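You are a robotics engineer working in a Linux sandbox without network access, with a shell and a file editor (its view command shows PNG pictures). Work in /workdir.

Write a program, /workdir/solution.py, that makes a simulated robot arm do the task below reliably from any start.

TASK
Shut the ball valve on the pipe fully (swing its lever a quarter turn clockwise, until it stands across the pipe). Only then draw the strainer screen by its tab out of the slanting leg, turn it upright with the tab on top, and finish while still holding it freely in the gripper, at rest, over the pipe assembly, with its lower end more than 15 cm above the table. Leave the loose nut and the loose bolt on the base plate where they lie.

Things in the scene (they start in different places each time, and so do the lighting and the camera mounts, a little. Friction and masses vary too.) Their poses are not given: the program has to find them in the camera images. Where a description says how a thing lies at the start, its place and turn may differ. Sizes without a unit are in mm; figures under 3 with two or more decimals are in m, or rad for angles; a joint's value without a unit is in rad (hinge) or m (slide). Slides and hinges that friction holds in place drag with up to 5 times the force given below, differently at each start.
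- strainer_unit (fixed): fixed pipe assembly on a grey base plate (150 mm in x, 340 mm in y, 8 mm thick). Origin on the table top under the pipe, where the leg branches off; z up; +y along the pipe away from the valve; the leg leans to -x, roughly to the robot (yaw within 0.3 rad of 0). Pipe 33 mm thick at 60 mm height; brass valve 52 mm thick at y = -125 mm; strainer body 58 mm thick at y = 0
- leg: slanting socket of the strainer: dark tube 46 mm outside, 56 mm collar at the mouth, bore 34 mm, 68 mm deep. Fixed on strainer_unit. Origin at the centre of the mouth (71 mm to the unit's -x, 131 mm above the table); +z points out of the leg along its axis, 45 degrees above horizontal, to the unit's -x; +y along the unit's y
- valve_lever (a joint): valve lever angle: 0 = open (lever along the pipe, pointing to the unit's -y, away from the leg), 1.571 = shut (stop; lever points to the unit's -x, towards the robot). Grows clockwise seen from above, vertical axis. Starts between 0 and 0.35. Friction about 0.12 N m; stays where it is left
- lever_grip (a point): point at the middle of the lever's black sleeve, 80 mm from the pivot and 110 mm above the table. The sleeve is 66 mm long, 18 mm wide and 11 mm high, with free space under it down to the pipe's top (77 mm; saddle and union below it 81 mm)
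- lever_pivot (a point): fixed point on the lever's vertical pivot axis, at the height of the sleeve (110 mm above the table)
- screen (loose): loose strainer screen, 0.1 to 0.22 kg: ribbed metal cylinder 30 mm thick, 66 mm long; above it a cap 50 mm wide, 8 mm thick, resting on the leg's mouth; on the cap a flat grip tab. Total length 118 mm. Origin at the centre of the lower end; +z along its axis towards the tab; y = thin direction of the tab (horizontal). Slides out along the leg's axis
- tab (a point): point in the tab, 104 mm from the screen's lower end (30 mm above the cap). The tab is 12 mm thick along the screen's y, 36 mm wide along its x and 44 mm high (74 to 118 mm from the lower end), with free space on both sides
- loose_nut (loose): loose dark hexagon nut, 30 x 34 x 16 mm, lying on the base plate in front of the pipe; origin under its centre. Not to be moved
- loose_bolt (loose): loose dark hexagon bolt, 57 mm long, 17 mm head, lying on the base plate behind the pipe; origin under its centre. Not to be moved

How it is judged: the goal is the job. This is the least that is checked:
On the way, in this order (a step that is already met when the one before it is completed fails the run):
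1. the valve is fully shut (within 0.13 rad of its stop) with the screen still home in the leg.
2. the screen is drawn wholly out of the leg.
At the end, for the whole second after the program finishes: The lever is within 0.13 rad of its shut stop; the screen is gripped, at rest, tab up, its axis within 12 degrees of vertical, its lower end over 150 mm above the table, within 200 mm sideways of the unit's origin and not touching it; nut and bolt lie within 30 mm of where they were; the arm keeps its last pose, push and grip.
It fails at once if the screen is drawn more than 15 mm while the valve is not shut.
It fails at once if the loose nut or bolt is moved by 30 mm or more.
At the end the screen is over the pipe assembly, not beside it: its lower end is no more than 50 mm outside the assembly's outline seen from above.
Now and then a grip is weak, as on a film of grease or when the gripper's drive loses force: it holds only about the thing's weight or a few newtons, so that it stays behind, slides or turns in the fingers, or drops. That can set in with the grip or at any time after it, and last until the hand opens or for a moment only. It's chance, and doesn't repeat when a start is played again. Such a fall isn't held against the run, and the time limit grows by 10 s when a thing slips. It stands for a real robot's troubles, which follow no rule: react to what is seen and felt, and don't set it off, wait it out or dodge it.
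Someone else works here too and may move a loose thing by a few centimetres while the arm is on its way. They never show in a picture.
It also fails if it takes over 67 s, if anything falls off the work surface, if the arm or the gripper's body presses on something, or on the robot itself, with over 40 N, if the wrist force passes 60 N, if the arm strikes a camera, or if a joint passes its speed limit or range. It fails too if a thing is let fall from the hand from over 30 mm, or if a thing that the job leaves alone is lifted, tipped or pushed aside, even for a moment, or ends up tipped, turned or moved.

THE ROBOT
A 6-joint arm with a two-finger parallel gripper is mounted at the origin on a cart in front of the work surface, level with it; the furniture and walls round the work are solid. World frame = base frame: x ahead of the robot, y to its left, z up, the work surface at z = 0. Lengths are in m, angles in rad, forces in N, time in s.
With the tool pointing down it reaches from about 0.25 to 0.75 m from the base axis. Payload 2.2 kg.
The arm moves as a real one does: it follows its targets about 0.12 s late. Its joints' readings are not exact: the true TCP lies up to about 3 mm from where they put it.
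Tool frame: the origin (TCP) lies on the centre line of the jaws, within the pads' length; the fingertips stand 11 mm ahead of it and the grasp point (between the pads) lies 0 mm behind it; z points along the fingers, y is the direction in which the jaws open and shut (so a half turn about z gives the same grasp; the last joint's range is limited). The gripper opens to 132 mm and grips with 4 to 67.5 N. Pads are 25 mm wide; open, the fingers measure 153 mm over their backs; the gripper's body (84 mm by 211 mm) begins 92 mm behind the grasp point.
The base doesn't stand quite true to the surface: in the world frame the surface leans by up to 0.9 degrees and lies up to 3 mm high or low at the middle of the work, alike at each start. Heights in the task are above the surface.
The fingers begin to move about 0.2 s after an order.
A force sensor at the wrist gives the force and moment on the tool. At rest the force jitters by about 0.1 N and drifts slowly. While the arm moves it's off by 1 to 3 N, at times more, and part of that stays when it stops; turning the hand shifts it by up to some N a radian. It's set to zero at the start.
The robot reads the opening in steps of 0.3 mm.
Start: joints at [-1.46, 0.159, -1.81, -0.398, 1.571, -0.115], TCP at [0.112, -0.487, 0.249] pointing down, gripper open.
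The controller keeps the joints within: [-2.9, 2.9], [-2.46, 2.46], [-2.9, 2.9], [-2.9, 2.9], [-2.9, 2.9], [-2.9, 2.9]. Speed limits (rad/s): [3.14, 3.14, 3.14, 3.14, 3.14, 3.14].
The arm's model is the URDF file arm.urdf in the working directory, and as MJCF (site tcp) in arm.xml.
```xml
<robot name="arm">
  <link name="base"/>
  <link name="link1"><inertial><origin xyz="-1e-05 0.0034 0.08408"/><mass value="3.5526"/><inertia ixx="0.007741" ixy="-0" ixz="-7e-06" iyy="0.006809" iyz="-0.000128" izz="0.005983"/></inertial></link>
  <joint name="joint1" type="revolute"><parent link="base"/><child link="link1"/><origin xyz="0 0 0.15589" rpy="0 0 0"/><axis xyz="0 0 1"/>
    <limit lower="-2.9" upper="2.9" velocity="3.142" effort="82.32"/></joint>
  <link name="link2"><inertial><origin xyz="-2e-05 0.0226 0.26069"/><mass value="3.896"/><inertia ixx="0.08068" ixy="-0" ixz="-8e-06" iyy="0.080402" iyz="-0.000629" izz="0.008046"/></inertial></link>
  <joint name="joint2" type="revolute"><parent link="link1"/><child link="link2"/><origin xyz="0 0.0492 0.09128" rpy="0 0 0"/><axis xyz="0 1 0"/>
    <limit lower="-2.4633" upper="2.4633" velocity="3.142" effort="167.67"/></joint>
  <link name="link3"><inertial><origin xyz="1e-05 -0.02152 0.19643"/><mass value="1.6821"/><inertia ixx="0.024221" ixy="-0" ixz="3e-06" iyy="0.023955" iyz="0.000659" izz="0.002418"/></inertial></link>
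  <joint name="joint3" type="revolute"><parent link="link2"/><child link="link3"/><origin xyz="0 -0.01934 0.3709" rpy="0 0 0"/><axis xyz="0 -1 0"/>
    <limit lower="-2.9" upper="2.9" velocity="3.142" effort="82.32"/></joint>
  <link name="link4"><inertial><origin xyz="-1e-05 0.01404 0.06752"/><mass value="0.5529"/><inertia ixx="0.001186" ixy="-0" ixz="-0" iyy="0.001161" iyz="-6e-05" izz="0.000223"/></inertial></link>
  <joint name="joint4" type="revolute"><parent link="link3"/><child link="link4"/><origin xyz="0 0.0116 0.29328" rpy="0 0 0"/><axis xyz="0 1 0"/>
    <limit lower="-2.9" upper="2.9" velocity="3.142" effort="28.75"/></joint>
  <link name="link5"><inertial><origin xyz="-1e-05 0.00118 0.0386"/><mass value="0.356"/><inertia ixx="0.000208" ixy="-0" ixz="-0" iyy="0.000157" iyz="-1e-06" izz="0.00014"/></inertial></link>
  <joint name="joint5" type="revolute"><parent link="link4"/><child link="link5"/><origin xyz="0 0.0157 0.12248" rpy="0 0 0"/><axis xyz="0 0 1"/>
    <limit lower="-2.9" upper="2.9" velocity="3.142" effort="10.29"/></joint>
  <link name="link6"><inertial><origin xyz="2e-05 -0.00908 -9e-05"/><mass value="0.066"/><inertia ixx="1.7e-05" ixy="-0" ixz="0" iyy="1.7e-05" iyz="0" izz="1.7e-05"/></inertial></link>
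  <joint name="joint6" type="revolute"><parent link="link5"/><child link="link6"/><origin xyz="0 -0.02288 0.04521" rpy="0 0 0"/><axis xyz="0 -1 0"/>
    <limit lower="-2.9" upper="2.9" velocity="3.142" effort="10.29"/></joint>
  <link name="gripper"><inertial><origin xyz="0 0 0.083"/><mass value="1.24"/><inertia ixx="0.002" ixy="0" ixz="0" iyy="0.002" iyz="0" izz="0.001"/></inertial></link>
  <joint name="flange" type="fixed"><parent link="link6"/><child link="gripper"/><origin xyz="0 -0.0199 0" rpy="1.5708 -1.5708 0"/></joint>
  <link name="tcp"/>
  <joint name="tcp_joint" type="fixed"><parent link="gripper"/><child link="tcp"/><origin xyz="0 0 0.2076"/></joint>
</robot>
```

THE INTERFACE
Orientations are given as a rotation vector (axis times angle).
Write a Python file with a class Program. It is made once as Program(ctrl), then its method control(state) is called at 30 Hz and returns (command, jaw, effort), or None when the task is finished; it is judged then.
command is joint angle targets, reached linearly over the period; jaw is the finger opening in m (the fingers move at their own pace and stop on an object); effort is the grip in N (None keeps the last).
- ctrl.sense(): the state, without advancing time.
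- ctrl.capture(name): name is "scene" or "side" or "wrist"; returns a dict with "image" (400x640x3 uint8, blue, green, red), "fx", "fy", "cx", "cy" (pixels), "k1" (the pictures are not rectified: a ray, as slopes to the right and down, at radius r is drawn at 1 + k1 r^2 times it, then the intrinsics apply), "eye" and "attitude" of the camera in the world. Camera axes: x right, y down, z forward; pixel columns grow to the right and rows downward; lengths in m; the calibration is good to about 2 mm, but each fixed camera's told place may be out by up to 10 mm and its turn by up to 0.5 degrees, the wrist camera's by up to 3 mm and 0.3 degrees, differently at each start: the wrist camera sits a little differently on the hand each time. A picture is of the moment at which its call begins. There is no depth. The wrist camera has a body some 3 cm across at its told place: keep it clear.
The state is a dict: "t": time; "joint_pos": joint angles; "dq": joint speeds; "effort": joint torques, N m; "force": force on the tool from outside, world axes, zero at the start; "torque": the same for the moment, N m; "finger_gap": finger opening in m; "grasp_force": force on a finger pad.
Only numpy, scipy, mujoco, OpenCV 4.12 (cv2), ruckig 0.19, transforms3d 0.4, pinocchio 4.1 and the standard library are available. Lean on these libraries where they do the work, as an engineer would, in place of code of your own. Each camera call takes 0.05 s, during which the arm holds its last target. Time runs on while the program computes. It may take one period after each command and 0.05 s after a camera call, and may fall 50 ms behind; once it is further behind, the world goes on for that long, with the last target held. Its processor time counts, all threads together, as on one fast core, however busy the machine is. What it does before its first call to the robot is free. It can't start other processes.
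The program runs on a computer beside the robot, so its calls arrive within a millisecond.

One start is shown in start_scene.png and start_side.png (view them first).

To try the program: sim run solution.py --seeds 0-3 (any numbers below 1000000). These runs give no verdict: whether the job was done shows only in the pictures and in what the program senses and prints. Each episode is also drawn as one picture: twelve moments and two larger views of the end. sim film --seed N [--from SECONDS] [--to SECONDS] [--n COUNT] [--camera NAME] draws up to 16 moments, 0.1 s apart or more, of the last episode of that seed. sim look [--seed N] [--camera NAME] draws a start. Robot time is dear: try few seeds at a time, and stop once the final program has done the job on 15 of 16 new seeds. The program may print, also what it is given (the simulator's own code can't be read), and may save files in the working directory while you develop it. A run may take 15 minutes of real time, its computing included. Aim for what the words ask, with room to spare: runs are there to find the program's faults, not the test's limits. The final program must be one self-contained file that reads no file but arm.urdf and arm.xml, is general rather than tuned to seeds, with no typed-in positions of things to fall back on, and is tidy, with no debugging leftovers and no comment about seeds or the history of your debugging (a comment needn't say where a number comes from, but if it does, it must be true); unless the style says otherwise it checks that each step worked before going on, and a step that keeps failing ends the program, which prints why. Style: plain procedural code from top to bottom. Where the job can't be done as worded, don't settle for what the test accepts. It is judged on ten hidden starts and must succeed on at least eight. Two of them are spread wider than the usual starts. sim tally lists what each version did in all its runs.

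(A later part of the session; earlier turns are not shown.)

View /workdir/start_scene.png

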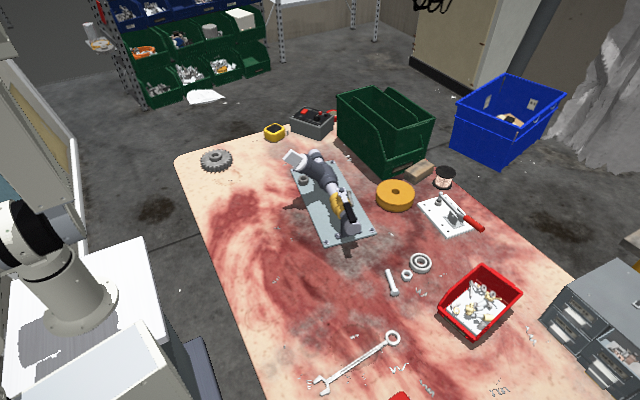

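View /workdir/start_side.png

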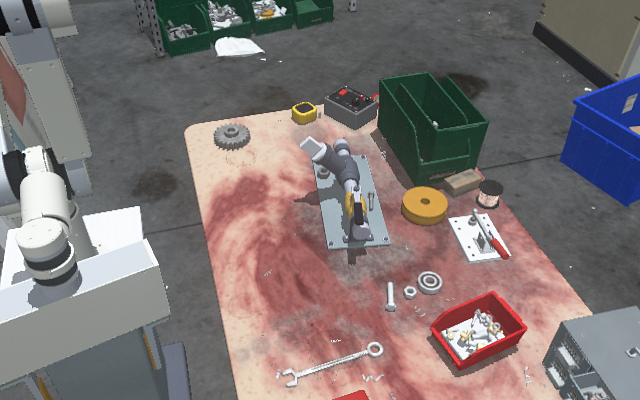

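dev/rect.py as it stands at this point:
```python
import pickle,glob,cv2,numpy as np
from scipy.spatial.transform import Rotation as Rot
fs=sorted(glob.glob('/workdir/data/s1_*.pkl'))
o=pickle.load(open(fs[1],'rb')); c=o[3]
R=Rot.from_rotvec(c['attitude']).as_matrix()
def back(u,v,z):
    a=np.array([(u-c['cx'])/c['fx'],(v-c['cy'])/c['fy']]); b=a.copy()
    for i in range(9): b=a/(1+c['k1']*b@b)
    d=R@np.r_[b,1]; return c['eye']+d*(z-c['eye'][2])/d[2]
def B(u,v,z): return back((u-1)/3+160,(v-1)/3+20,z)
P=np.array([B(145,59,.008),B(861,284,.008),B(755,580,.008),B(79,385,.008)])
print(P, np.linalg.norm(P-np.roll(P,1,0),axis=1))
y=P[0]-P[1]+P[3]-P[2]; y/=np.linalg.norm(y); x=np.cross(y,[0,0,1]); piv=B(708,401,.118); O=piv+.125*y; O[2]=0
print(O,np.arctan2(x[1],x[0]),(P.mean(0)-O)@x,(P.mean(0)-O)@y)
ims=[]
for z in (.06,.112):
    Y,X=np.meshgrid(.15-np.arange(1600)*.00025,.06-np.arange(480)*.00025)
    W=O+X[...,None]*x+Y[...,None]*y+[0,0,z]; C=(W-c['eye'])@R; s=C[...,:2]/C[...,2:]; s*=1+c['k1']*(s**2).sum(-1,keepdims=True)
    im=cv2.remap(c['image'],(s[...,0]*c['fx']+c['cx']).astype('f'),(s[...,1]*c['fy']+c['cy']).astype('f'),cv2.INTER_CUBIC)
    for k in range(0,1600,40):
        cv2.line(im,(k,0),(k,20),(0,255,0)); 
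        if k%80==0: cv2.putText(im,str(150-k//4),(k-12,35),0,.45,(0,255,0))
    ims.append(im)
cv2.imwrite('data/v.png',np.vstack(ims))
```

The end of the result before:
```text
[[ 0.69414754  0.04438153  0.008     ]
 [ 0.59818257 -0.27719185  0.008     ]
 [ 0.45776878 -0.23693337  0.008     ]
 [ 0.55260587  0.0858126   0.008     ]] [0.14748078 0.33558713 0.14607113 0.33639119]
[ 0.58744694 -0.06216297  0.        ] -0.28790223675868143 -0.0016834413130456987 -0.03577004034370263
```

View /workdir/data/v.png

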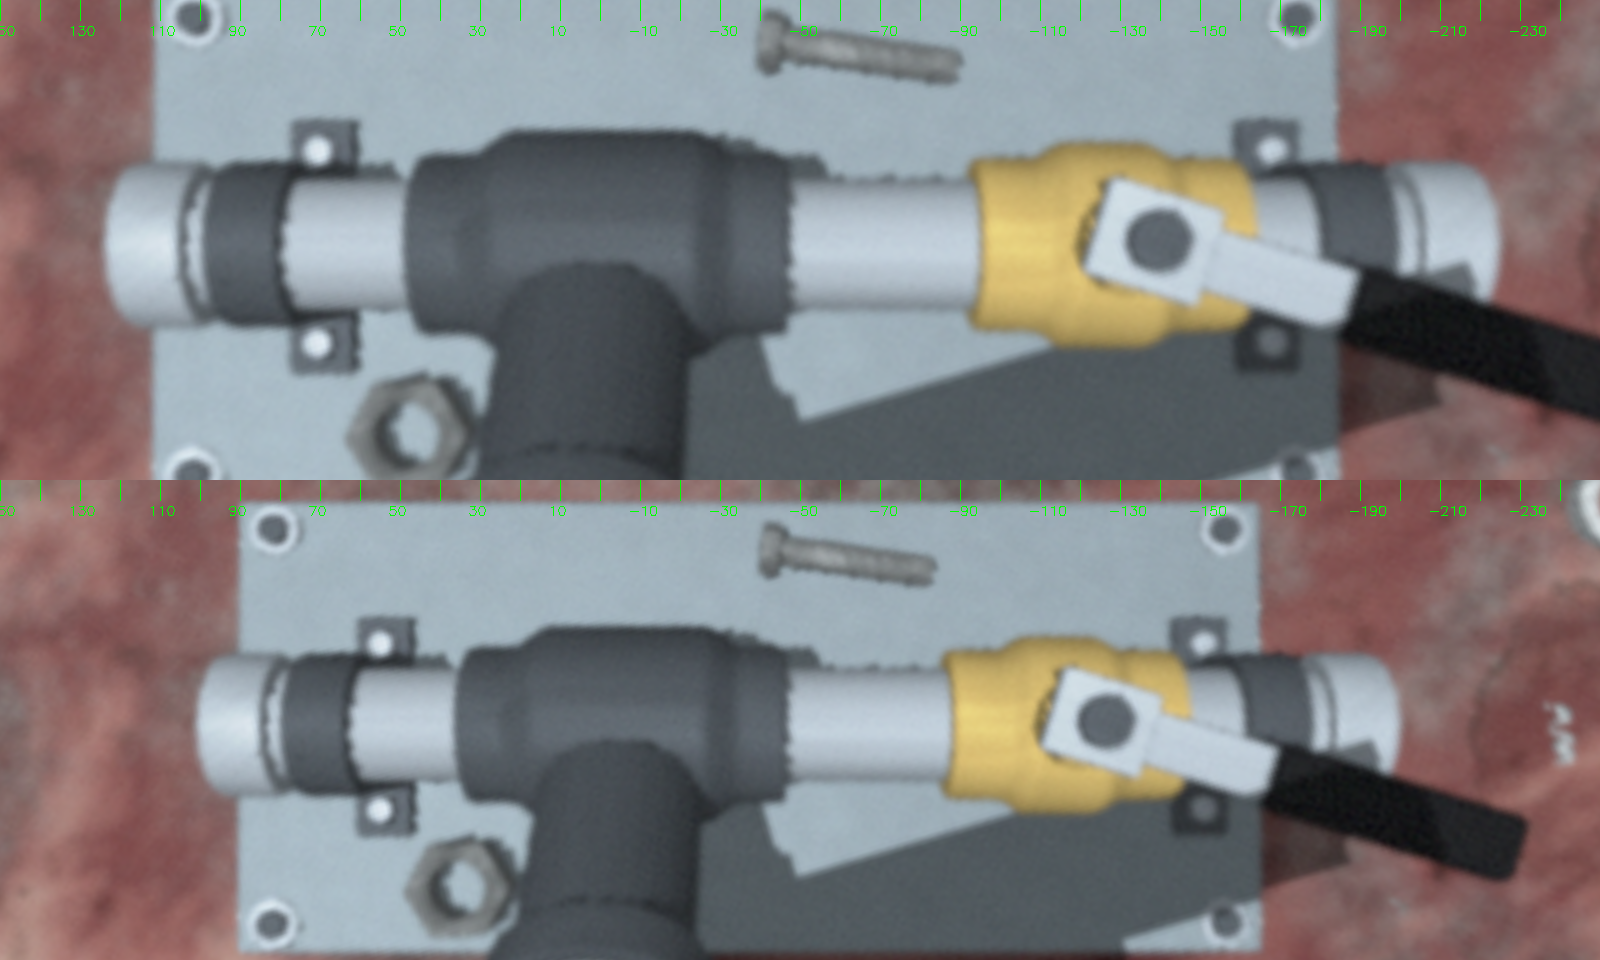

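```bash
cd /workdir; python3 -c "import mujoco;print(mujoco.mj_multiRay.__doc__, mujoco.mj_geomDistance.__doc__)"; cat > dev/a_head.py <<'E'
"""Shut the ball valve, then draw the strainer screen and hold it upright over the assembly.

Things are located by fitting the edges of a box-and-cylinder model to the camera pictures.
Poses are 4x4 matrices. Functions that move the arm are generators which yield one command per
control period; job() at the bottom is the whole task.
"""
from itertools import product
from types import SimpleNamespace

import cv2
import mujoco
import numpy as np
import ruckig
from scipy.optimize import least_squares
from scipy.spatial.transform import Rotation

cv2.setNumThreads(1)

# ---------------------------------------------------------------- geometry

SHAPES_XML = """
<mujoco><worldbody>
  <body name="unit" mocap="true">
    <geom type="box" pos="0 -.04 .004" size=".075 .17 .004"/>
    <geom type="cylinder" fromto="0 -.2 .06 0 .1 .06" size=".0165"/>
    <geom type="cylinder" fromto="0 -.026 .06 0 .026 .06" size=".029"/>
    <geom type="cylinder" fromto="0 -.046 .06 0 .046 .06" size=".0225"/>
    <geom type="cylinder" fromto="0 -.137 .06 0 -.113 .06" size=".026"/>
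    <geom type="cylinder" fromto="0 -.157 .06 0 -.093 .06" size=".0215"/>
    <geom type="cylinder" fromto="0 .076 .06 0 .094 .06" size=".0205"/>
    <geom type="cylinder" fromto="0 .099 .06 0 .117 .06" size=".0205"/>
    <geom type="cylinder" fromto="0 -.192 .06 0 -.174 .06" size=".0205"/>
    <geom type="cylinder" fromto="0 -.215 .06 0 -.197 .06" size=".0205"/>
    <geom type="cylinder" fromto="0 0 .06 -.07 0 .13" size=".023"/>
    <geom type="cylinder" fromto="-.061 0 .121 -.0707 0 .1307" size=".028"/>
  </body>
  <body name="lever" mocap="true">
    <geom type="box" pos="0 -.08 0" size=".009 .033 .0055"/>
    <geom type="box" pos="0 -.03 0" size=".0075 .017 .002"/>
    <geom type="box" size=".012 .012 .003"/>
  </body>
  <body name="screen" mocap="true">
    <geom type="cylinder" pos="0 0 -.071" size=".015 .033"/>
    <geom type="cylinder" pos="0 0 -.034" size=".025 .004"/>
    <geom type="box" pos="0 0 -.008" size=".018 .006 .022"/>
  </body>
  <body name="hand" mocap="true"><geom type="box" pos="0 0 -.135" size=".042 .1055 .043"/></body>
  <body name="left" mocap="true"><geom type="box" pos="0 .005 -.0405" size=".0125 .005 .0515"/></body>
  <body name="right" mocap="true"><geom type="box" pos="0 -.005 -.0405" size=".0125 .005 .0515"/></body>
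</worldbody></mujoco>"""
SHAPES = mujoco.MjModel.from_xml_string(SHAPES_XML)
SHAPES_DATA = mujoco.MjData(SHAPES)
ARM = mujoco.MjModel.from_xml_path("arm.xml")
ARM_DATA = mujoco.MjData(ARM)


def shift(x=0.0, y=0.0, z=0.0):
    pose = np.eye(4)
    pose[:3, 3] = x, y, z
    return pose


def turn(x=0.0, y=0.0, z=0.0):
    """The pose of a rotation vector."""
    pose = np.eye(4)
    pose[:3, :3] = cv2.Rodrigues(np.array([x, y, z], float))[0]
    return pose


def rotvec(pose):
    return Rotation.from_matrix(pose[:3, :3]).as_rotvec()


def apply(pose, points):
    return points @ pose[:3, :3].T + pose[:3, 3]


inv = np.linalg.inv

# The screen's frame is put at its tab point, z along its axis.
LEG_LEAN = np.pi / 4
MOUTH = shift(-0.0707, 0, 0.1307) @ turn(y=-LEG_LEAN)
SCREEN_HOME = MOUTH @ shift(z=0.038)
LOWER_END = np.array([0, 0, -0.104])
VALVE_TOP = np.array([0, -0.125, 0.075])
PIVOT = shift(0, -0.125, 0.110)
LEVER_ARM = 0.080
SHUT = np.pi / 2
DOWN = turn(x=np.pi)  # tool pointing down, wrist camera on its far side


def lever_pose(unit, angle):
    return unit @ PIVOT @ turn(z=-angle)


def hand_poses(tcp, gap):
    return {"hand": tcp, "left": tcp @ shift(y=gap / 2), "right": tcp @ shift(y=-gap / 2)}


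def arrange(poses):
    """Set the model's bodies to the given poses; the others are parked far away."""
    SHAPES_DATA.mocap_pos[:] = 0, 0, -50
    for name, pose in poses.items():
        index = SHAPES.body(name).mocapid[0]
        SHAPES_DATA.mocap_pos[index] = pose[:3, 3]
        mujoco.mju_mat2Quat(SHAPES_DATA.mocap_quat[index], pose[:3, :3].ravel())
    mujoco.mj_kinematics(SHAPES, SHAPES_DATA)


def geoms_of(name):
    body = SHAPES.body(name)
    return range(body.geomadr[0], body.geomadr[0] + body.geomnum[0])


# ---------------------------------------------------------------- vision

def make_view(shot, tcp, gap):
    """A camera picture with what is needed to compare it with the model."""
    view = SimpleNamespace(**shot)
    view.pose = shift(*view.eye) @ turn(*view.attitude)
    view.tone = np.sqrt(view.image.astype(np.float32) / 255)
    view.hand = hand_poses(tcp, gap)
    return view


def project(view, points):
    local = (points - view.eye) @ view.pose[:3, :3]
    slope = local[..., :2] / np.maximum(local[..., 2:], 1e-3)
    radius2 = np.minimum((slope ** 2).sum(-1, keepdims=True), 3)
    return slope * (1 + view.k1 * radius2) * (view.fx, view.fy) + (view.cx, view.cy)


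def back_project(view, pixel, height):
    """The point at the given height that is seen at a pixel."""
    intrinsics = np.array([[view.fx, 0, view.cx], [0, view.fy, view.cy], [0, 0, 1]])
    slope = cv2.undistortPoints(np.array([[pixel]], float), intrinsics, np.array([view.k1, 0, 0, 0]))
    ray = view.pose[:3, :3] @ np.append(slope, 1)
    return view.eye + ray * (height - view.eye[2]) / ray[2]


def sample(image, pixels):
    """Interpolated image values at an (n, m, 2) array of pixels."""
    return cv2.remap(image, pixels.astype(np.float32), None, cv2.INTER_LINEAR,
                     borderMode=cv2.BORDER_REPLICATE)


def geom_edges(geom, eye, step):
    """Points and tangents along the edges and the outline of one arranged box or cylinder."""
    centre, axes = SHAPES_DATA.geom_xpos[geom], SHAPES_DATA.geom_xmat[geom].reshape(3, 3)
    size = SHAPES.geom_size[geom]
    lines, points, tangents = [], [], []
    if SHAPES.geom_type[geom] == mujoco.mjtGeom.mjGEOM_BOX:
        for axis, a, b in product(range(3), (-1, 1), (-1, 1)):
            lines.append((np.roll([0, a, b], axis) * size, axis, size[axis]))
    else:
        radius, half = size[:2]
        x, y, _ = (eye - centre) @ axes
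        if np.hypot(x, y) > radius:
            for sign in (-1, 1):
                angle = np.arctan2(y, x) + sign * np.arccos(radius / np.hypot(x, y))
                lines.append((radius * np.array([np.cos(angle), np.sin(angle), 0]), 2, half))
        angles = np.arange(0, 2 * np.pi, step / radius)
        cos, sin, zero = np.cos(angles), np.sin(angles), 0 * angles
        for z in (-half, half):
            points.append(np.c_[radius * cos, radius * sin, zero + z])
            tangents.append(np.c_[-sin, cos, zero])
    for middle, axis, half in lines:
        count = int(2 * half / step)
        along = (np.arange(count) - (count - 1) / 2) * step
        points.append(middle + np.outer(along, np.eye(3)[axis]))
        tangents.append(np.tile(np.eye(3)[axis], (count, 1)))
    return np.vstack(points) @ axes.T + centre, np.vstack(tangents) @ axes.T


def visible_edges(view, poses, name, step=0.004):
    """A body's edge points that the view can see (in the body's frame), and their image normals."""
    arrange({**view.hand, **poses})
    points, tangents = map(np.vstack, zip(*(geom_edges(g, view.eye, step) for g in geoms_of(name))))
    reach = np.linalg.norm(points - view.eye, axis=1)
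    rays = (points - view.eye) / reach[:, None]
    hit, distance = np.zeros(len(rays), np.int32), np.zeros(len(rays))
    mujoco.mj_multiRay(SHAPES, SHAPES_DATA, view.eye, rays.ravel(), None, True, -1, hit, distance,
                       None, len(rays), 5.0)
    pixels = project(view, points)
    along = project(view, points + 0.001 * tangents) - pixels
    keep = ((hit < 0) | (distance > reach - 0.001)) & (np.abs((rays * tangents).sum(1)) < 0.95)
    keep &= (pixels > 4).all(1) & (pixels < np.array(view.image.shape[1::-1]) - 5).all(1)
    normals = along[keep, ::-1] * (1, -1)
    return apply(inv(poses[name]), points[keep]), normals / np.linalg.norm(normals, axis=1)[:, None]


def edge_strength(view, pixels, normals, width=1.0):
    """Contrast (0 to 1) across an edge at each of (n, m, 2) pixels, for n normals."""
    across = width * normals[:, None]
    along = 1.2 * across[..., ::-1] * (1, -1)
    step = sum(sample(view.tone, pixels + k * along + across) - sample(view.tone, pixels + k * along - across)
               for k in (-1, 1)) / 2
    contrast = np.sqrt((step ** 2).sum(-1))
    return contrast / (contrast + 0.12)


def match_edges(view, pixels, normals, search):
    """For each model pixel the likeliest picture edge within `search` pixels: offset and weight."""
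    offsets = np.arange(-search - 0.5, search + 0.6, 0.5)
    strength = edge_strength(view, pixels[:, None] + offsets[:, None] * normals[:, None], normals)
    before, here, after = strength[:, :-2], strength[:, 1:-1], strength[:, 2:]
    peaks = np.where((here >= before) & (here > after) & (here > 0.25), here, 0)
    best = np.arange(len(pixels)), (peaks * np.exp(-0.7 * (offsets[1:-1] / search) ** 2)).argmax(1)
    curve = np.minimum(before[best] - 2 * here[best] + after[best], -1e-6)
    fraction = np.clip(0.25 * (before[best] - after[best]) / curve, -0.25, 0.25)
    return offsets[1:-1][best[1]] + fraction, peaks[best]


def fit_edges(views, build, start, spread, names, searches=(5, 3, 2)):
    """Adjust the parameters of build(parameters) -> poses until the named bodies match the views.

    `spread` is how far each parameter is expected to lie from `start`. Returns the parameters
    and, per body, the share of its visible edges that is found in the pictures.
    """
    params = start = np.array(start, float)
    for search in searches:
        poses, matches = build(params), []
        for view, name in product(views, names):
            points, normals = visible_edges(view, poses, name)
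            if len(points):
                pixels = project(view, apply(poses[name], points))
                offsets, weights = match_edges(view, pixels, normals, search)
                matches.append((view, name, points, normals, (pixels * normals).sum(1) + offsets, weights))

        def misses(values):
            placed = build(values)
            return [(project(view, apply(placed[name], points)) * normals).sum(1) - found
                    for view, name, points, normals, found, _ in matches]

        def residuals(values):
            edges = [miss * match[-1] for miss, match in zip(misses(values), matches)]
            return np.concatenate(edges + [0.5 * (values - start) / spread])

        params = least_squares(residuals, params, x_scale=spread, loss="cauchy", f_scale=search / 6,
                               max_nfev=6).x
    found = {name: [np.zeros(1)] for name in names}
    for miss, match in zip(misses(params), matches):
        found[match[1]].append((np.abs(miss) < 1) & (match[-1] > 0.35))
    return params, {name: np.concatenate(flags).mean() for name, flags in found.items()}


def score_poses(view, poses, name, candidates, width=1.0):
    """Mean edge contrast of a body at each candidate pose; all must lie near poses[name]."""
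    points, normals = visible_edges(view, poses, name, step=0.006)
    if len(points) < 10:
        return np.zeros(len(candidates))
    pixels = project(view, np.stack([apply(pose, points) for pose in candidates], axis=1))
    return edge_strength(view, pixels, normals, width).mean(0)


def unit_pose(params):
    return shift(*params[:3]) @ turn(*params[3:5]) @ turn(z=params[5])


def search_unit(view, centres):
    """Best unit pose with its valve near one of the given points, and how well it matches."""
    grid = np.arange(-0.018, 0.019, 0.006)
    guesses = []
    for centre, yaw in product(centres, np.arange(-0.6, 0.61, 0.06)):
        pose = shift(*centre) @ turn(z=yaw) @ shift(*-VALVE_TOP)
        candidates = [shift(x, y) @ pose for x, y in product(grid, grid)]
        scores = score_poses(view, {"unit": pose}, "unit", candidates, width=1.5)
        guesses.append((scores.max(), *candidates[scores.argmax()][:2, 3], yaw))
    fits = [fit_edges([view], lambda p: {"unit": unit_pose(p)}, [x, y, 0, 0, 0, yaw],
                      [0.02, 0.02, 0.003, 0.005, 0.005, 0.1], ["unit"])
            for _, x, y, yaw in sorted(guesses, reverse=True)[:3]]
    params, support = max(fits, key=lambda fit: fit[1]["unit"])
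    return unit_pose(params), support["unit"]


def brass_spots(view):
    """Where the valve could be: brass-coloured patches of about its size within the arm's reach."""
    mask = cv2.inRange(cv2.cvtColor(view.image, cv2.COLOR_BGR2HSV), (14, 95, 50), (32, 255, 255))
    mask = cv2.morphologyEx(mask, cv2.MORPH_CLOSE, np.ones((7, 7), np.uint8))
    _, _, stats, pixels = cv2.connectedComponentsWithStats(mask)
    spots = []
    for area, pixel in zip(stats[1:, cv2.CC_STAT_AREA], pixels[1:]):
        spot = back_project(view, pixel, VALVE_TOP[2])
        size = np.sqrt(area) * np.linalg.norm(spot - view.eye) / view.fx
        if 0.012 < size < 0.08 and spot[0] > 0.25 and np.hypot(*spot[:2]) < 0.85:
            spots.append(spot)
    return spots


def search_lever(view, unit):
    """The lever's angle: where the dark sleeve's edges show best."""
    angles = np.arange(-0.1, SHUT + 0.1, 0.03)
    middle = np.linspace([0, -0.052, 0.0055], [0, -0.108, 0.0055], 12)
    scores = []
    for angle in angles:
        lever = lever_pose(unit, angle)
        darkness = 1 - sample(view.tone, project(view, apply(lever, middle))[None]).mean()
        scores.append(darkness * score_poses(view, {"unit": unit, "lever": lever}, "lever", [lever])[0])
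    return angles[np.argmax(scores)]


def fit_assembly(views, unit, angle):
    """Refine the unit's pose, the lever's angle and the screen's place in the leg together."""
    def build(p):
        placed = unit_pose(p)
        return {"unit": placed, "lever": lever_pose(placed, p[6]),
                "screen": placed @ SCREEN_HOME @ shift(*p[7:10]) @ turn(z=p[10])}

    start = [*unit[:3, 3], 0, 0, rotvec(unit)[2], angle, 0, 0, 0, 0]
    spread = [0.01, 0.01, 0.004, 0.006, 0.006, 0.05, 0.1, 0.001, 0.001, 0.001, 0.1]
    params, support = fit_edges(views, build, start, spread, ["unit", "lever", "screen"], (6, 4, 3, 2))
    poses = build(params)
    return SimpleNamespace(unit=poses["unit"], screen=poses["screen"], angle=params[6], support=support)
E
cat > dev/viz.py <<'E'
import cv2,numpy as np
def overlay(S,view,poses,names,scale=3,pad=25,size=None):
    im=cv2.resize(view.image,None,fx=scale,fy=scale,interpolation=cv2.INTER_CUBIC); allp=[]
    for n in names:
        p,_=S.visible_edges(view,poses,n,0.003); px=S.project(view,S.apply(poses[n],p)); allp.append(px)
        for u in px: cv2.circle(im,tuple(((u+.5)*scale-.5).round().astype(int)),1,(0,255,0),-1)
    a=np.vstack(allp); c=(a.min(0)+a.max(0))/2*scale if len(a) else np.array([320,200])*scale
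    return cv2.getRectSubPix(im,size or (960,560),tuple(map(float,c)))
E
cat > dev/t1.py <<'E'
import sys,pickle,glob,time; sys.path.insert(0,'dev')
import a_head as S, numpy as np, cv2, mujoco
from viz import overlay
np.set_printoptions(precision=4,suppress=True,linewidth=150)
def fk(q):
    S.ARM_DATA.qpos[:]=q; mujoco.mj_kinematics(S.ARM,S.ARM_DATA); T=np.eye(4); T[:3,3]=S.ARM_DATA.site_xpos[0]; T[:3,:3]=S.ARM_DATA.site_xmat[0].reshape(3,3); return T
rows=[]
for f in sorted(glob.glob('data/s1_*.pkl')):
    V=[S.make_view(c,fk(c['q']),.132) for c in pickle.load(open(f,'rb'))]
    for v in V:
        t=time.process_time(); sp=S.brass_spots(v); u,s=S.search_unit(v,sp); print(v.name,len(sp),u[:3,3],S.rotvec(u),round(s,2),round(time.process_time()-t,2))
    t=time.process_time();a=S.search_lever(V[3],u); r=S.fit_assembly(V[2:],u,a)
    print(' ',a,r.angle,r.unit[:3,3],S.rotvec(r.unit),r.support,round(time.process_time()-t,2)); d=S.inv(r.unit@S.SCREEN_HOME)@r.screen; print('  screen',d[:3,3],S.rotvec(d))
    P=dict(unit=r.unit,lever=S.lever_pose(r.unit,r.angle),screen=r.screen)
    rows.append(np.hstack([overlay(S,v,P,P) for v in V[3:]]))
cv2.imwrite('data/v.png',np.vstack(rows[:3]))
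E
OMP_NUM_THREADS=1 python3 dev/t1.py
```

View /workdir/data/v.png

```text
mj_multiRay(m: mujoco._structs.MjModel, d: mujoco._structs.MjData, pnt: typing.Annotated[numpy.typing.NDArray[numpy.float64], "[3, 1]"], vec: typing.Annotated[numpy.typing.NDArray[numpy.float64], "[m, 1]"], geomgroup: typing.Annotated[numpy.typing.NDArray[numpy.uint8], "[6, 1]"] | None, flg_static: bool, bodyexclude: typing.SupportsInt | typing.SupportsIndex, geomid: typing.Annotated[numpy.typing.NDArray[numpy.int32], "[m, 1]", "flags.writeable"], dist: typing.Annotated[numpy.typing.NDArray[numpy.float64], "[m, 1]", "flags.writeable"], normal: typing.Annotated[numpy.typing.NDArray[numpy.float64], "[m, 1]", "flags.writeable"] | None, nray: typing.SupportsInt | typing.SupportsIndex, cutoff: typing.SupportsFloat | typing.SupportsIndex) -> None

Intersect multiple rays emanating from a single point, compute normals if given. Similar semantics to mj_ray, but vec, normal and dist are arrays. Geoms further than cutoff are ignored.
 mj_geomDistance(m: mujoco._structs.MjModel, d: mujoco._structs.MjData, geom1: typing.SupportsInt | typing.SupportsIndex, geom2: typing.SupportsInt | typing.SupportsIndex, distmax: typing.SupportsFloat | typing.SupportsIndex, fromto: typing.Annotated[numpy.typing.NDArray[numpy.float64], "[m, n]", "flags.writeable", "flags.c_contiguous"] | None) -> float

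Return smallest signed distance between two geoms and optionally segment from geom1 to geom2.

scene 2 [ 0.6799  0.141  -0.0076] [ 0.025   0.0039 -0.2401] 0.83 0.42
side 2 [ 0.6908  0.1465 -0.0067] [ 0.0238  0.0008 -0.2396] 0.83 0.39
wrist 4 [ 0.676   0.1213 -0.0056] [ 0.0069  0.0082 -0.2441] 0.65 0.59
wrist 4 [ 0.6764  0.1226 -0.0063] [ 0.0065  0.0066 -0.2458] 0.68 0.6
wrist 5 [ 0.6771  0.1208 -0.0069] [ 0.0038  0.0098 -0.2455] 0.62 0.76
  0.35 0.3452674713137229 [ 0.676   0.1216 -0.0053] [ 0.0074  0.0104 -0.2442] {'unit': np.float64(0.6873096446700507), 'lever': np.float64(0.5952380952380952), 'screen': np.float64(0.7154471544715447)} 0.34
  screen [-0.001   0.0002  0.0006] [ 0.    -0.    -0.029]
scene 3 [ 0.5904 -0.0567  0.0003] [ 0.0202  0.0069 -0.2938] 0.78 0.61
side 2 [ 0.5879 -0.0458 -0.0167] [ 0.0193  0.0094 -0.2888] 0.81 0.47
wrist 3 [ 0.586  -0.0593 -0.0009] [ 0.0407  0.0062 -0.2829] 0.63 0.5
wrist 3 [ 0.5853 -0.0627 -0.0044] [-0.0007  0.013  -0.2874] 0.66 0.4
wrist 5 [ 0.5878 -0.0614 -0.0076] [ 0.0214  0.0035 -0.2805] 0.59 0.69
  0.31999999999999995 0.30798535538322896 [ 0.5861 -0.0607 -0.004 ] [ 0.0262  0.0103 -0.2848] {'unit': np.float64(0.6313725490196078), 'lever': np.float64(0.5635910224438903), 'screen': np.float64(0.5907859078590786)} 0.31
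  screen [-0.0016  0.0013  0.0007] [-0.     -0.      0.0102]
scene 2 [ 0.5294 -0.0604 -0.0188] [0.021  0.0028 0.0625] 0.77 0.44
side 2 [ 0.5371 -0.0558 -0.0281] [0.0131 0.0044 0.0519] 0.79 0.43
wrist 3 [ 0.3728 -0.0151  0.0256] [0.0061 0.2435 0.0501] 0.7 0.45
wrist 3 [ 0.5225 -0.0728 -0.0046] [0.0331 0.0159 0.0474] 0.59 0.41
wrist 5 [ 0.5237 -0.074  -0.0045] [0.0233 0.0069 0.0496] 0.66 0.67
  0.10999999999999999 0.09633833297502065 [ 0.5229 -0.0733 -0.003 ] [0.0279 0.0091 0.0481] {'unit': np.float64(0.642152023692004), 'lever': np.float64(0.6818181818181818), 'screen': np.float64(0.6416666666666667)} 0.33
  screen [-0.0016  0.0006  0.0009] [-0.      0.      0.0343]
scene 2 [ 0.6098  0.1752 -0.0019] [0.0001 0.0159 0.2624] 0.74 0.44
side 2 [ 0.6118  0.1724 -0.0118] [-0.0079  0.006   0.2573] 0.68 0.47
wrist 3 [ 0.6029  0.1759 -0.006 ] [0.0285 0.0144 0.278 ] 0.61 0.48
wrist 3 [ 0.6032  0.1787 -0.0078] [0.0165 0.0096 0.2745] 0.58 0.44
wrist 5 [ 0.6041  0.1722 -0.0048] [0.0026 0.0149 0.27  ] 0.6 0.72
  0.04999999999999999 0.07271980102647306 [ 0.6033  0.1731 -0.0036] [0.011  0.0183 0.2758] {'unit': np.float64(0.6052998605299861), 'lever': np.float64(0.5124378109452736), 'screen': np.float64(0.6684782608695652)} 0.31
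  screen [-0.0024  0.0007  0.0017] [-0.      0.     -0.0364]
```

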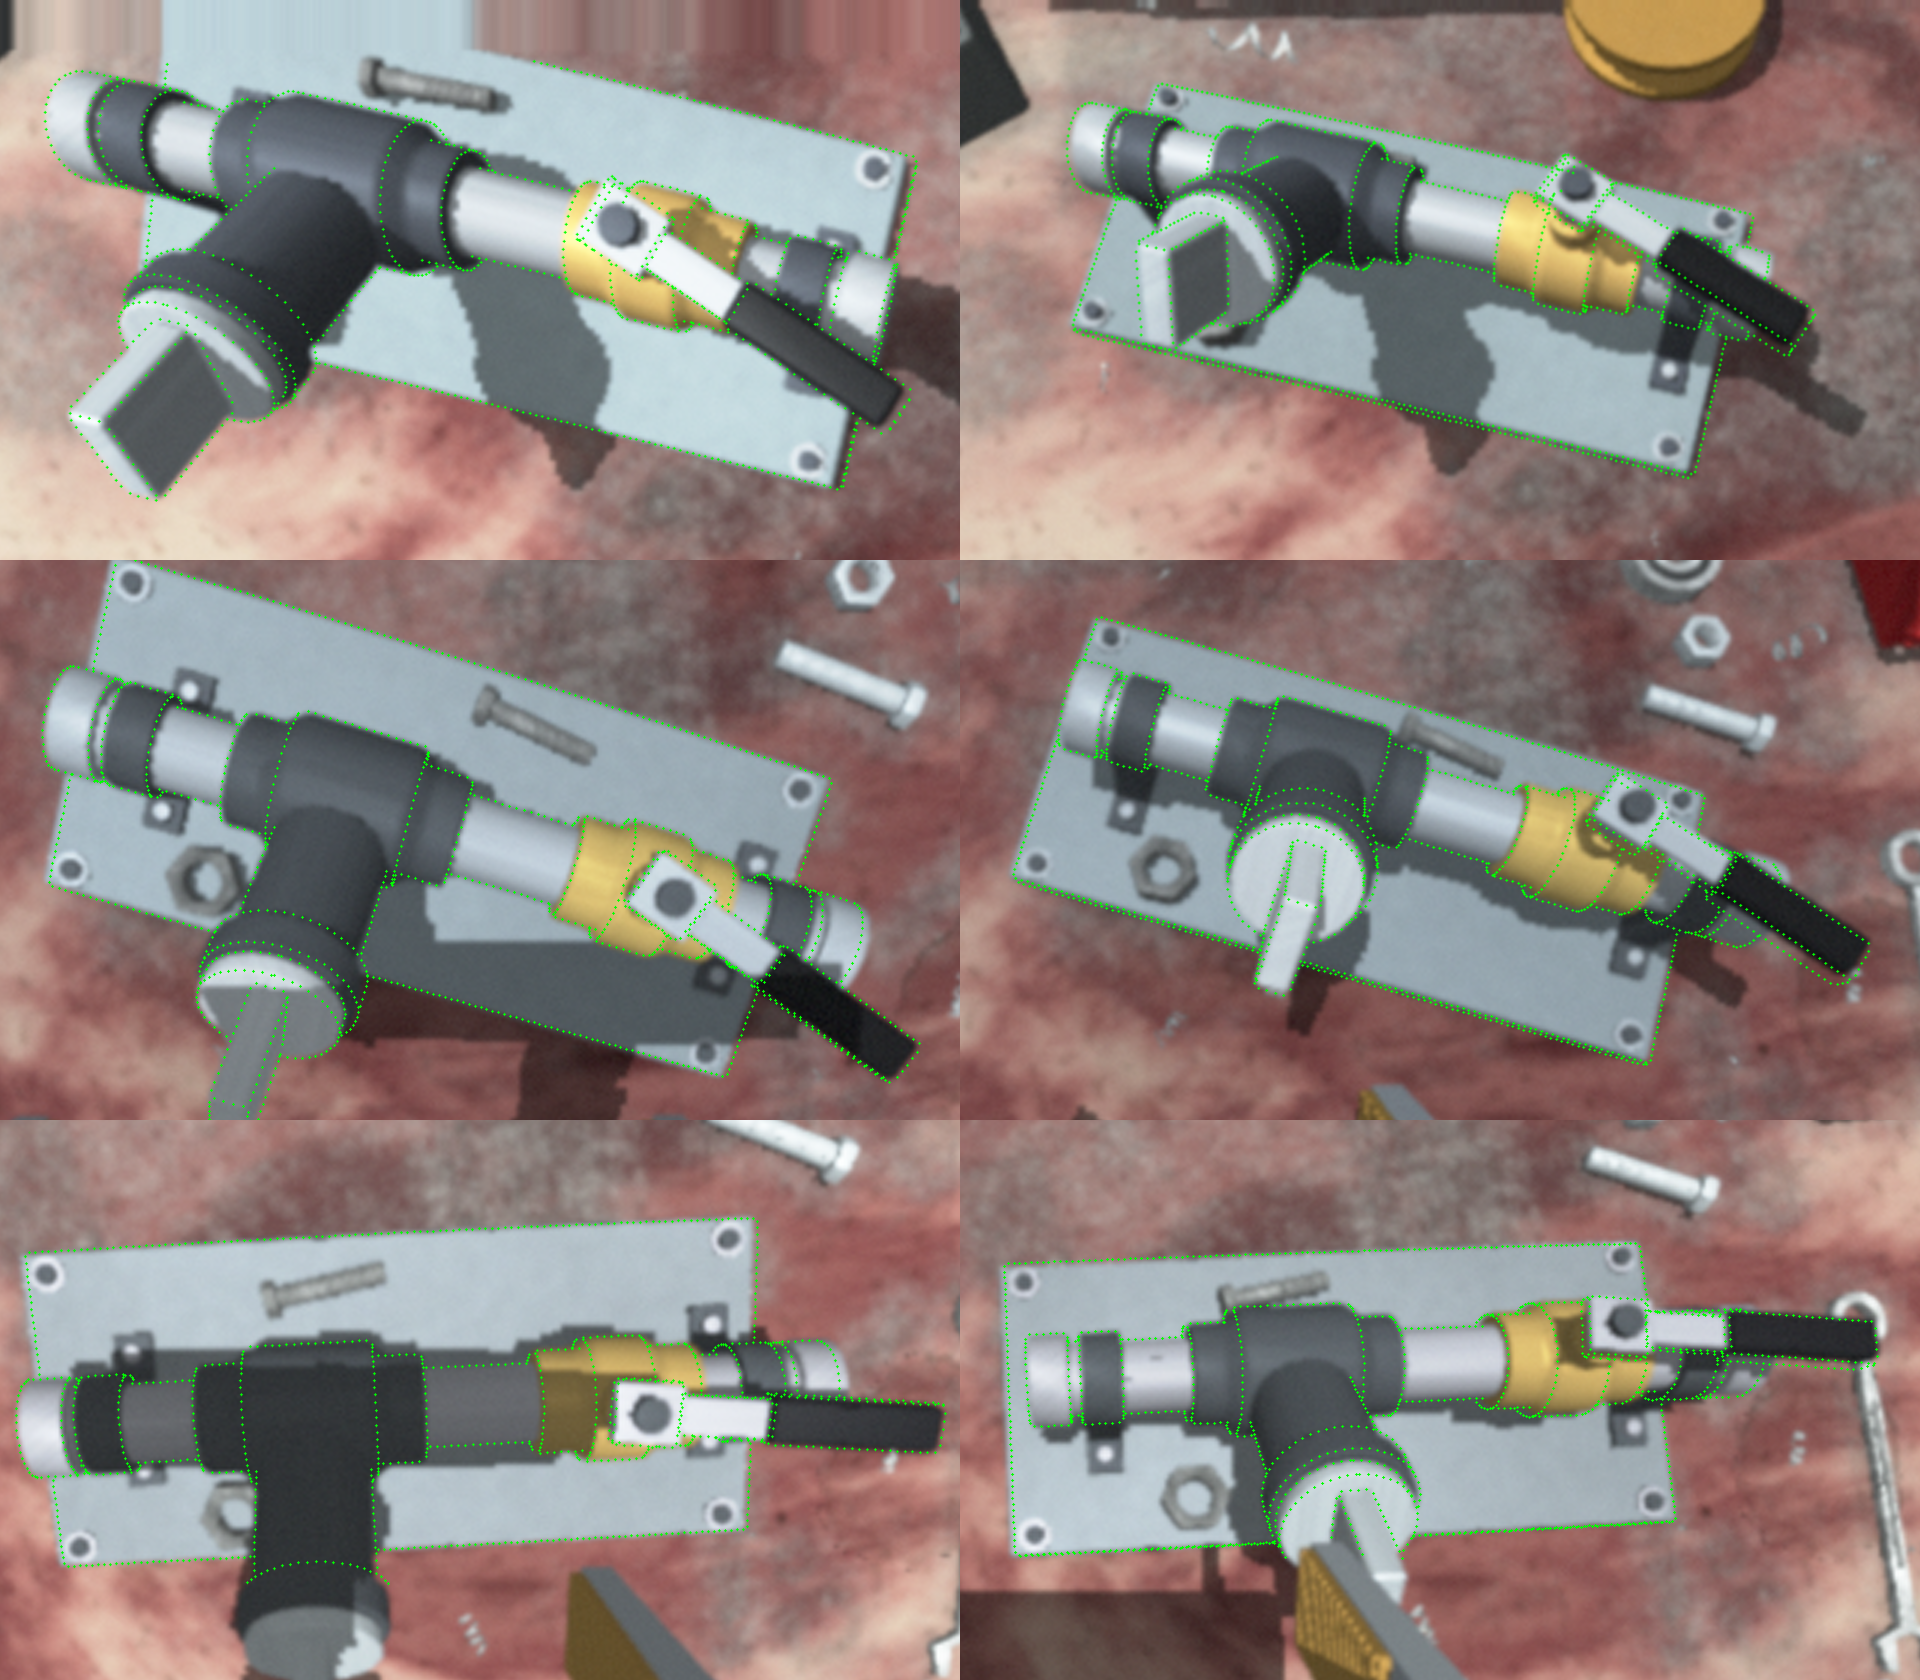

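```bash
cd /workdir; python3 - <<'E'
s=open('dev/a_head.py').read()
s=s.replace("""    view.hand = hand_poses(tcp, gap)
""","""    view.hand = hand_poses(tcp, gap)
    view.limits = np.array(view.image.shape[1::-1]) - 5
    if name == "wrist":  # the gripper's body fills the bottom quarter of this picture
        del view.hand["hand"]
        view.limits[1] *= 0.76
""").replace("def make_view(shot,","def make_view(name, shot,").replace("(pixels < np.array(view.image.shape[1::-1]) - 5)","(pixels < view.limits)")
open('dev/a_head.py','w').write(s)
E
cat > dev/t2.py <<'E'
import sys,pickle,glob,time; sys.path.insert(0,'dev')
import a_head as S, numpy as np, cv2, mujoco
np.set_printoptions(precision=4,suppress=True,linewidth=150)
def fk(q):
    S.ARM_DATA.qpos[:]=q; mujoco.mj_kinematics(S.ARM,S.ARM_DATA); T=np.eye(4); T[:3,3]=S.ARM_DATA.site_xpos[0]; T[:3,:3]=S.ARM_DATA.site_xmat[0].reshape(3,3); return T
D=[]
for f in sorted(glob.glob('data/s1_*.pkl')):
    V=[S.make_view(c['name'],c,fk(c['q']),.132) for c in pickle.load(open(f,'rb'))]
    u,s=S.search_unit(V[3],S.brass_spots(V[3])); D.append((V,u,S.search_lever(V[3],u)))
for yc in (-.042,-.04,-.038,-.036,-.034):
    S.SHAPES.geom_pos[0,1]=yc; print(yc)
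    for V,u,a in D:
        r=S.fit_assembly(V[2:],u,a); d=S.inv(r.unit@S.SCREEN_HOME)@r.screen
        print(r.unit[:3,3],S.rotvec(r.unit),np.array(list(r.support.values())),d[:3,3],round(S.rotvec(d)[2],3))
J=np.zeros((6,6))
def ik(T,q):
    q=np.array(q,float)
    for i in range(100):
        A=fk(q); e=np.r_[T[:3,3]-A[:3,3],S.rotvec(T@S.inv(A))]
        if np.abs(e).max()<1e-6: return q
        mujoco.mj_comPos(S.ARM,S.ARM_DATA); mujoco.mj_jacSite(S.ARM,S.ARM_DATA,J[:3],J[3:],0)
        dq=J.T@np.linalg.solve(J@J.T+1e-5*np.eye(6),e); q+=dq*min(1,.3/np.abs(dq).max())
    return q*np.nan
np.set_printoptions(precision=2)
for x,y in ((.45,0),(.52,0),(.6,0),(.68,.15),(.74,.2)):
  for ph in (5,15,25,35,45):
    U=S.shift(x,y); sc=U@S.SCREEN_HOME; g=S.shift(*sc[:3,3])@S.turn(y=-np.radians(ph))@S.DOWN; rel=S.inv(sc)@g
    q0=[0,.1,-1.7,-.3,1.57,0]
    print(x,ph,ik(g,q0)[1:4],ik(sc@S.shift(z=.085)@rel,q0)[1:4],ik(U@S.shift(-.05,0,.29)@rel,q0)[1:4])
E
OMP_NUM_THREADS=1 python3 dev/t2.py
```

```text
-0.042
[ 0.6762  0.1217 -0.0057] [ 0.006   0.0102 -0.2445] [0.6596 0.6032 0.7182] [-0.0008 -0.0001  0.0009] -0.03
[ 0.5855 -0.0626 -0.0041] [ 0.0061  0.0137 -0.2868] [0.6644 0.6234 0.6166] [-0.0017  0.0001  0.0007] -0.003
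[ 0.523  -0.0747 -0.0038] [0.0122 0.0086 0.0492] [0.6492 0.649  0.6584] [-0.0011  0.0002  0.0011] 0.002
[ 0.6033  0.1732 -0.0038] [0.0105 0.0179 0.2756] [0.6057 0.505  0.6658] [-0.0022  0.0005  0.0018] -0.036
-0.04
[ 0.676   0.1216 -0.0053] [ 0.0076  0.0104 -0.2442] [0.6839 0.5979 0.7127] [-0.001   0.0003  0.0006] -0.03
[ 0.586  -0.0609 -0.0039] [ 0.0246  0.0109 -0.285 ] [0.624  0.5611 0.6104] [-0.0016  0.0012  0.0006] 0.004
[ 0.523  -0.0734 -0.003 ] [0.0267 0.0077 0.0478] [0.635  0.6793 0.6594] [-0.0013  0.0008  0.0007] 0.02
[ 0.6032  0.1733 -0.0036] [0.0122 0.0183 0.2761] [0.6014 0.5025 0.6658] [-0.0024  0.0007  0.0017] -0.035
-0.038
[ 0.6762  0.1219 -0.0055] [ 0.0083  0.0101 -0.2442] [0.6939 0.5926 0.7154] [-0.0009  0.0001  0.0008] -0.028
[ 0.5858 -0.0609 -0.0032] [ 0.023   0.012  -0.2848] [0.6879 0.596  0.6078] [-0.0022  0.0011  0.0001] 0.006
[ 0.523  -0.0738 -0.0029] [0.0215 0.0082 0.0486] [0.718  0.6869 0.6615] [-0.0015  0.0006  0.0006] 0.014
[ 0.6032  0.1739 -0.004 ] [0.0142 0.0185 0.2764] [0.6186 0.5124 0.663 ] [-0.0021  0.0004  0.0021] -0.032
-0.036
[ 0.6761  0.1214 -0.0055] [ 0.0029  0.0106 -0.2451] [0.7133 0.626  0.7154] [-0.0009 -0.0002  0.0007] -0.032
[ 0.5856 -0.062  -0.0038] [ 0.0126  0.013  -0.2861] [0.7237 0.6209 0.614 ] [-0.0019  0.0005  0.0005] 0.001
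[ 0.5229 -0.0748 -0.0035] [0.0109 0.0096 0.0495] [0.7358 0.6414 0.6615] [-0.0015  0.0001  0.0009] -0.002
[ 0.6034  0.1733 -0.004 ] [0.009  0.0173 0.2751] [0.6412 0.51   0.6658] [-0.0021  0.0003  0.002 ] -0.039
-0.034
[ 0.6756  0.1202 -0.0049] [-0.0037  0.0119 -0.2463] [0.7416 0.607  0.6965] [-0.0011 -0.0002  0.0002] -0.037
[ 0.5854 -0.0631 -0.0043] [ 0.0019  0.0144 -0.2875] [0.727  0.6209 0.6208] [-0.0016 -0.      0.001 ] -0.002
[ 0.523  -0.0758 -0.004 ] [-0.0003  0.0091  0.05  ] [0.7303 0.6035 0.6646] [-0.0012 -0.0005  0.0011] -0.017
[ 0.6037  0.1724 -0.004 ] [0.0023 0.0157 0.2736] [0.6654 0.4975 0.6522] [-0.0021  0.0002  0.0018] -0.047
0.45 5 [-0.08 -2.52 -0.96] [-0.47 -2.48 -0.53] [ 0.38 -1.21  0.69]
0.45 15 [-0.04 -2.71 -1.35] [-0.56 -2.64 -0.76] [ 0.23 -1.4   0.46]
0.45 25 [ 0.23 -2.9  -1.99] [-0.6  -2.82 -1.06] [ 0.09 -1.6   0.23]
0.45 35 [nan nan nan] [-0.4  -3.04 -1.64] [-0.04 -1.79 -0.01]
0.45 45 [nan nan nan] [nan nan nan] [-0.15 -1.97 -0.25]
0.52 5 [ 0.11 -2.33 -0.95] [-0.22 -2.35 -0.65] [ 0.6  -0.85  0.82]
0.52 15 [ 0.14 -2.51 -1.33] [-0.26 -2.53 -0.96] [ 0.43 -1.12  0.54]
0.52 25 [ 0.29 -2.67 -1.82] [-0.21 -2.71 -1.35] [ 0.28 -1.36  0.27]
0.52 35 [ 0.61 -2.8  -2.45] [ 0.05 -2.91 -1.99] [ 0.15 -1.59  0.01]
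0.52 45 [ 1.07 -2.86 -3.12] [nan nan nan] [ 0.04 -1.79 -0.27]
0.6 5 [ 0.29 -2.08 -0.89] [ 0.02 -2.15 -0.69] [nan nan nan]
0.6 15 [ 0.3  -2.26 -1.25] [-0.01 -2.33 -1.02] [ 0.71 -0.66  0.73]
0.6 25 [ 0.39 -2.41 -1.66] [ 0.04 -2.51 -1.41] [ 0.51 -1.01  0.39]
0.6 35 [ 0.57 -2.52 -2.12] [ 0.21 -2.66 -1.9 ] [ 0.37 -1.3   0.08]
0.6 45 [ 0.81 -2.56 -2.58] [ 0.53 -2.78 -2.51] [ 0.25 -1.54 -0.23]
0.68 5 [ 0.5  -1.73 -0.75] [ 0.28 -1.84 -0.63] [nan nan nan]
0.68 15 [ 0.5  -1.91 -1.09] [ 0.25 -2.02 -0.96] [nan nan nan]
0.68 25 [ 0.54 -2.05 -1.45] [ 0.28 -2.18 -1.32] [ 0.97 -0.15  0.79]
0.68 35 [ 0.64 -2.15 -1.83] [ 0.38 -2.31 -1.72] [ 0.67 -0.81  0.27]
0.68 45 [ 0.79 -2.2  -2.19] [ 0.54 -2.39 -2.13] [ 0.52 -1.14 -0.1 ]
0.74 5 [ 0.66 -1.43 -0.61] [ 0.45 -1.57 -0.54] [nan nan nan]
0.74 15 [ 0.64 -1.63 -0.95] [ 0.42 -1.77 -0.87] [nan nan nan]
0.74 25 [ 0.66 -1.78 -1.29] [ 0.43 -1.93 -1.21] [nan nan nan]
0.74 35 [ 0.73 -1.88 -1.64] [ 0.5  -2.06 -1.57] [nan nan nan]
0.74 45 [ 0.85 -1.93 -1.97] [ 0.61 -2.13 -1.93] [ 0.76 -0.72  0.09]
```

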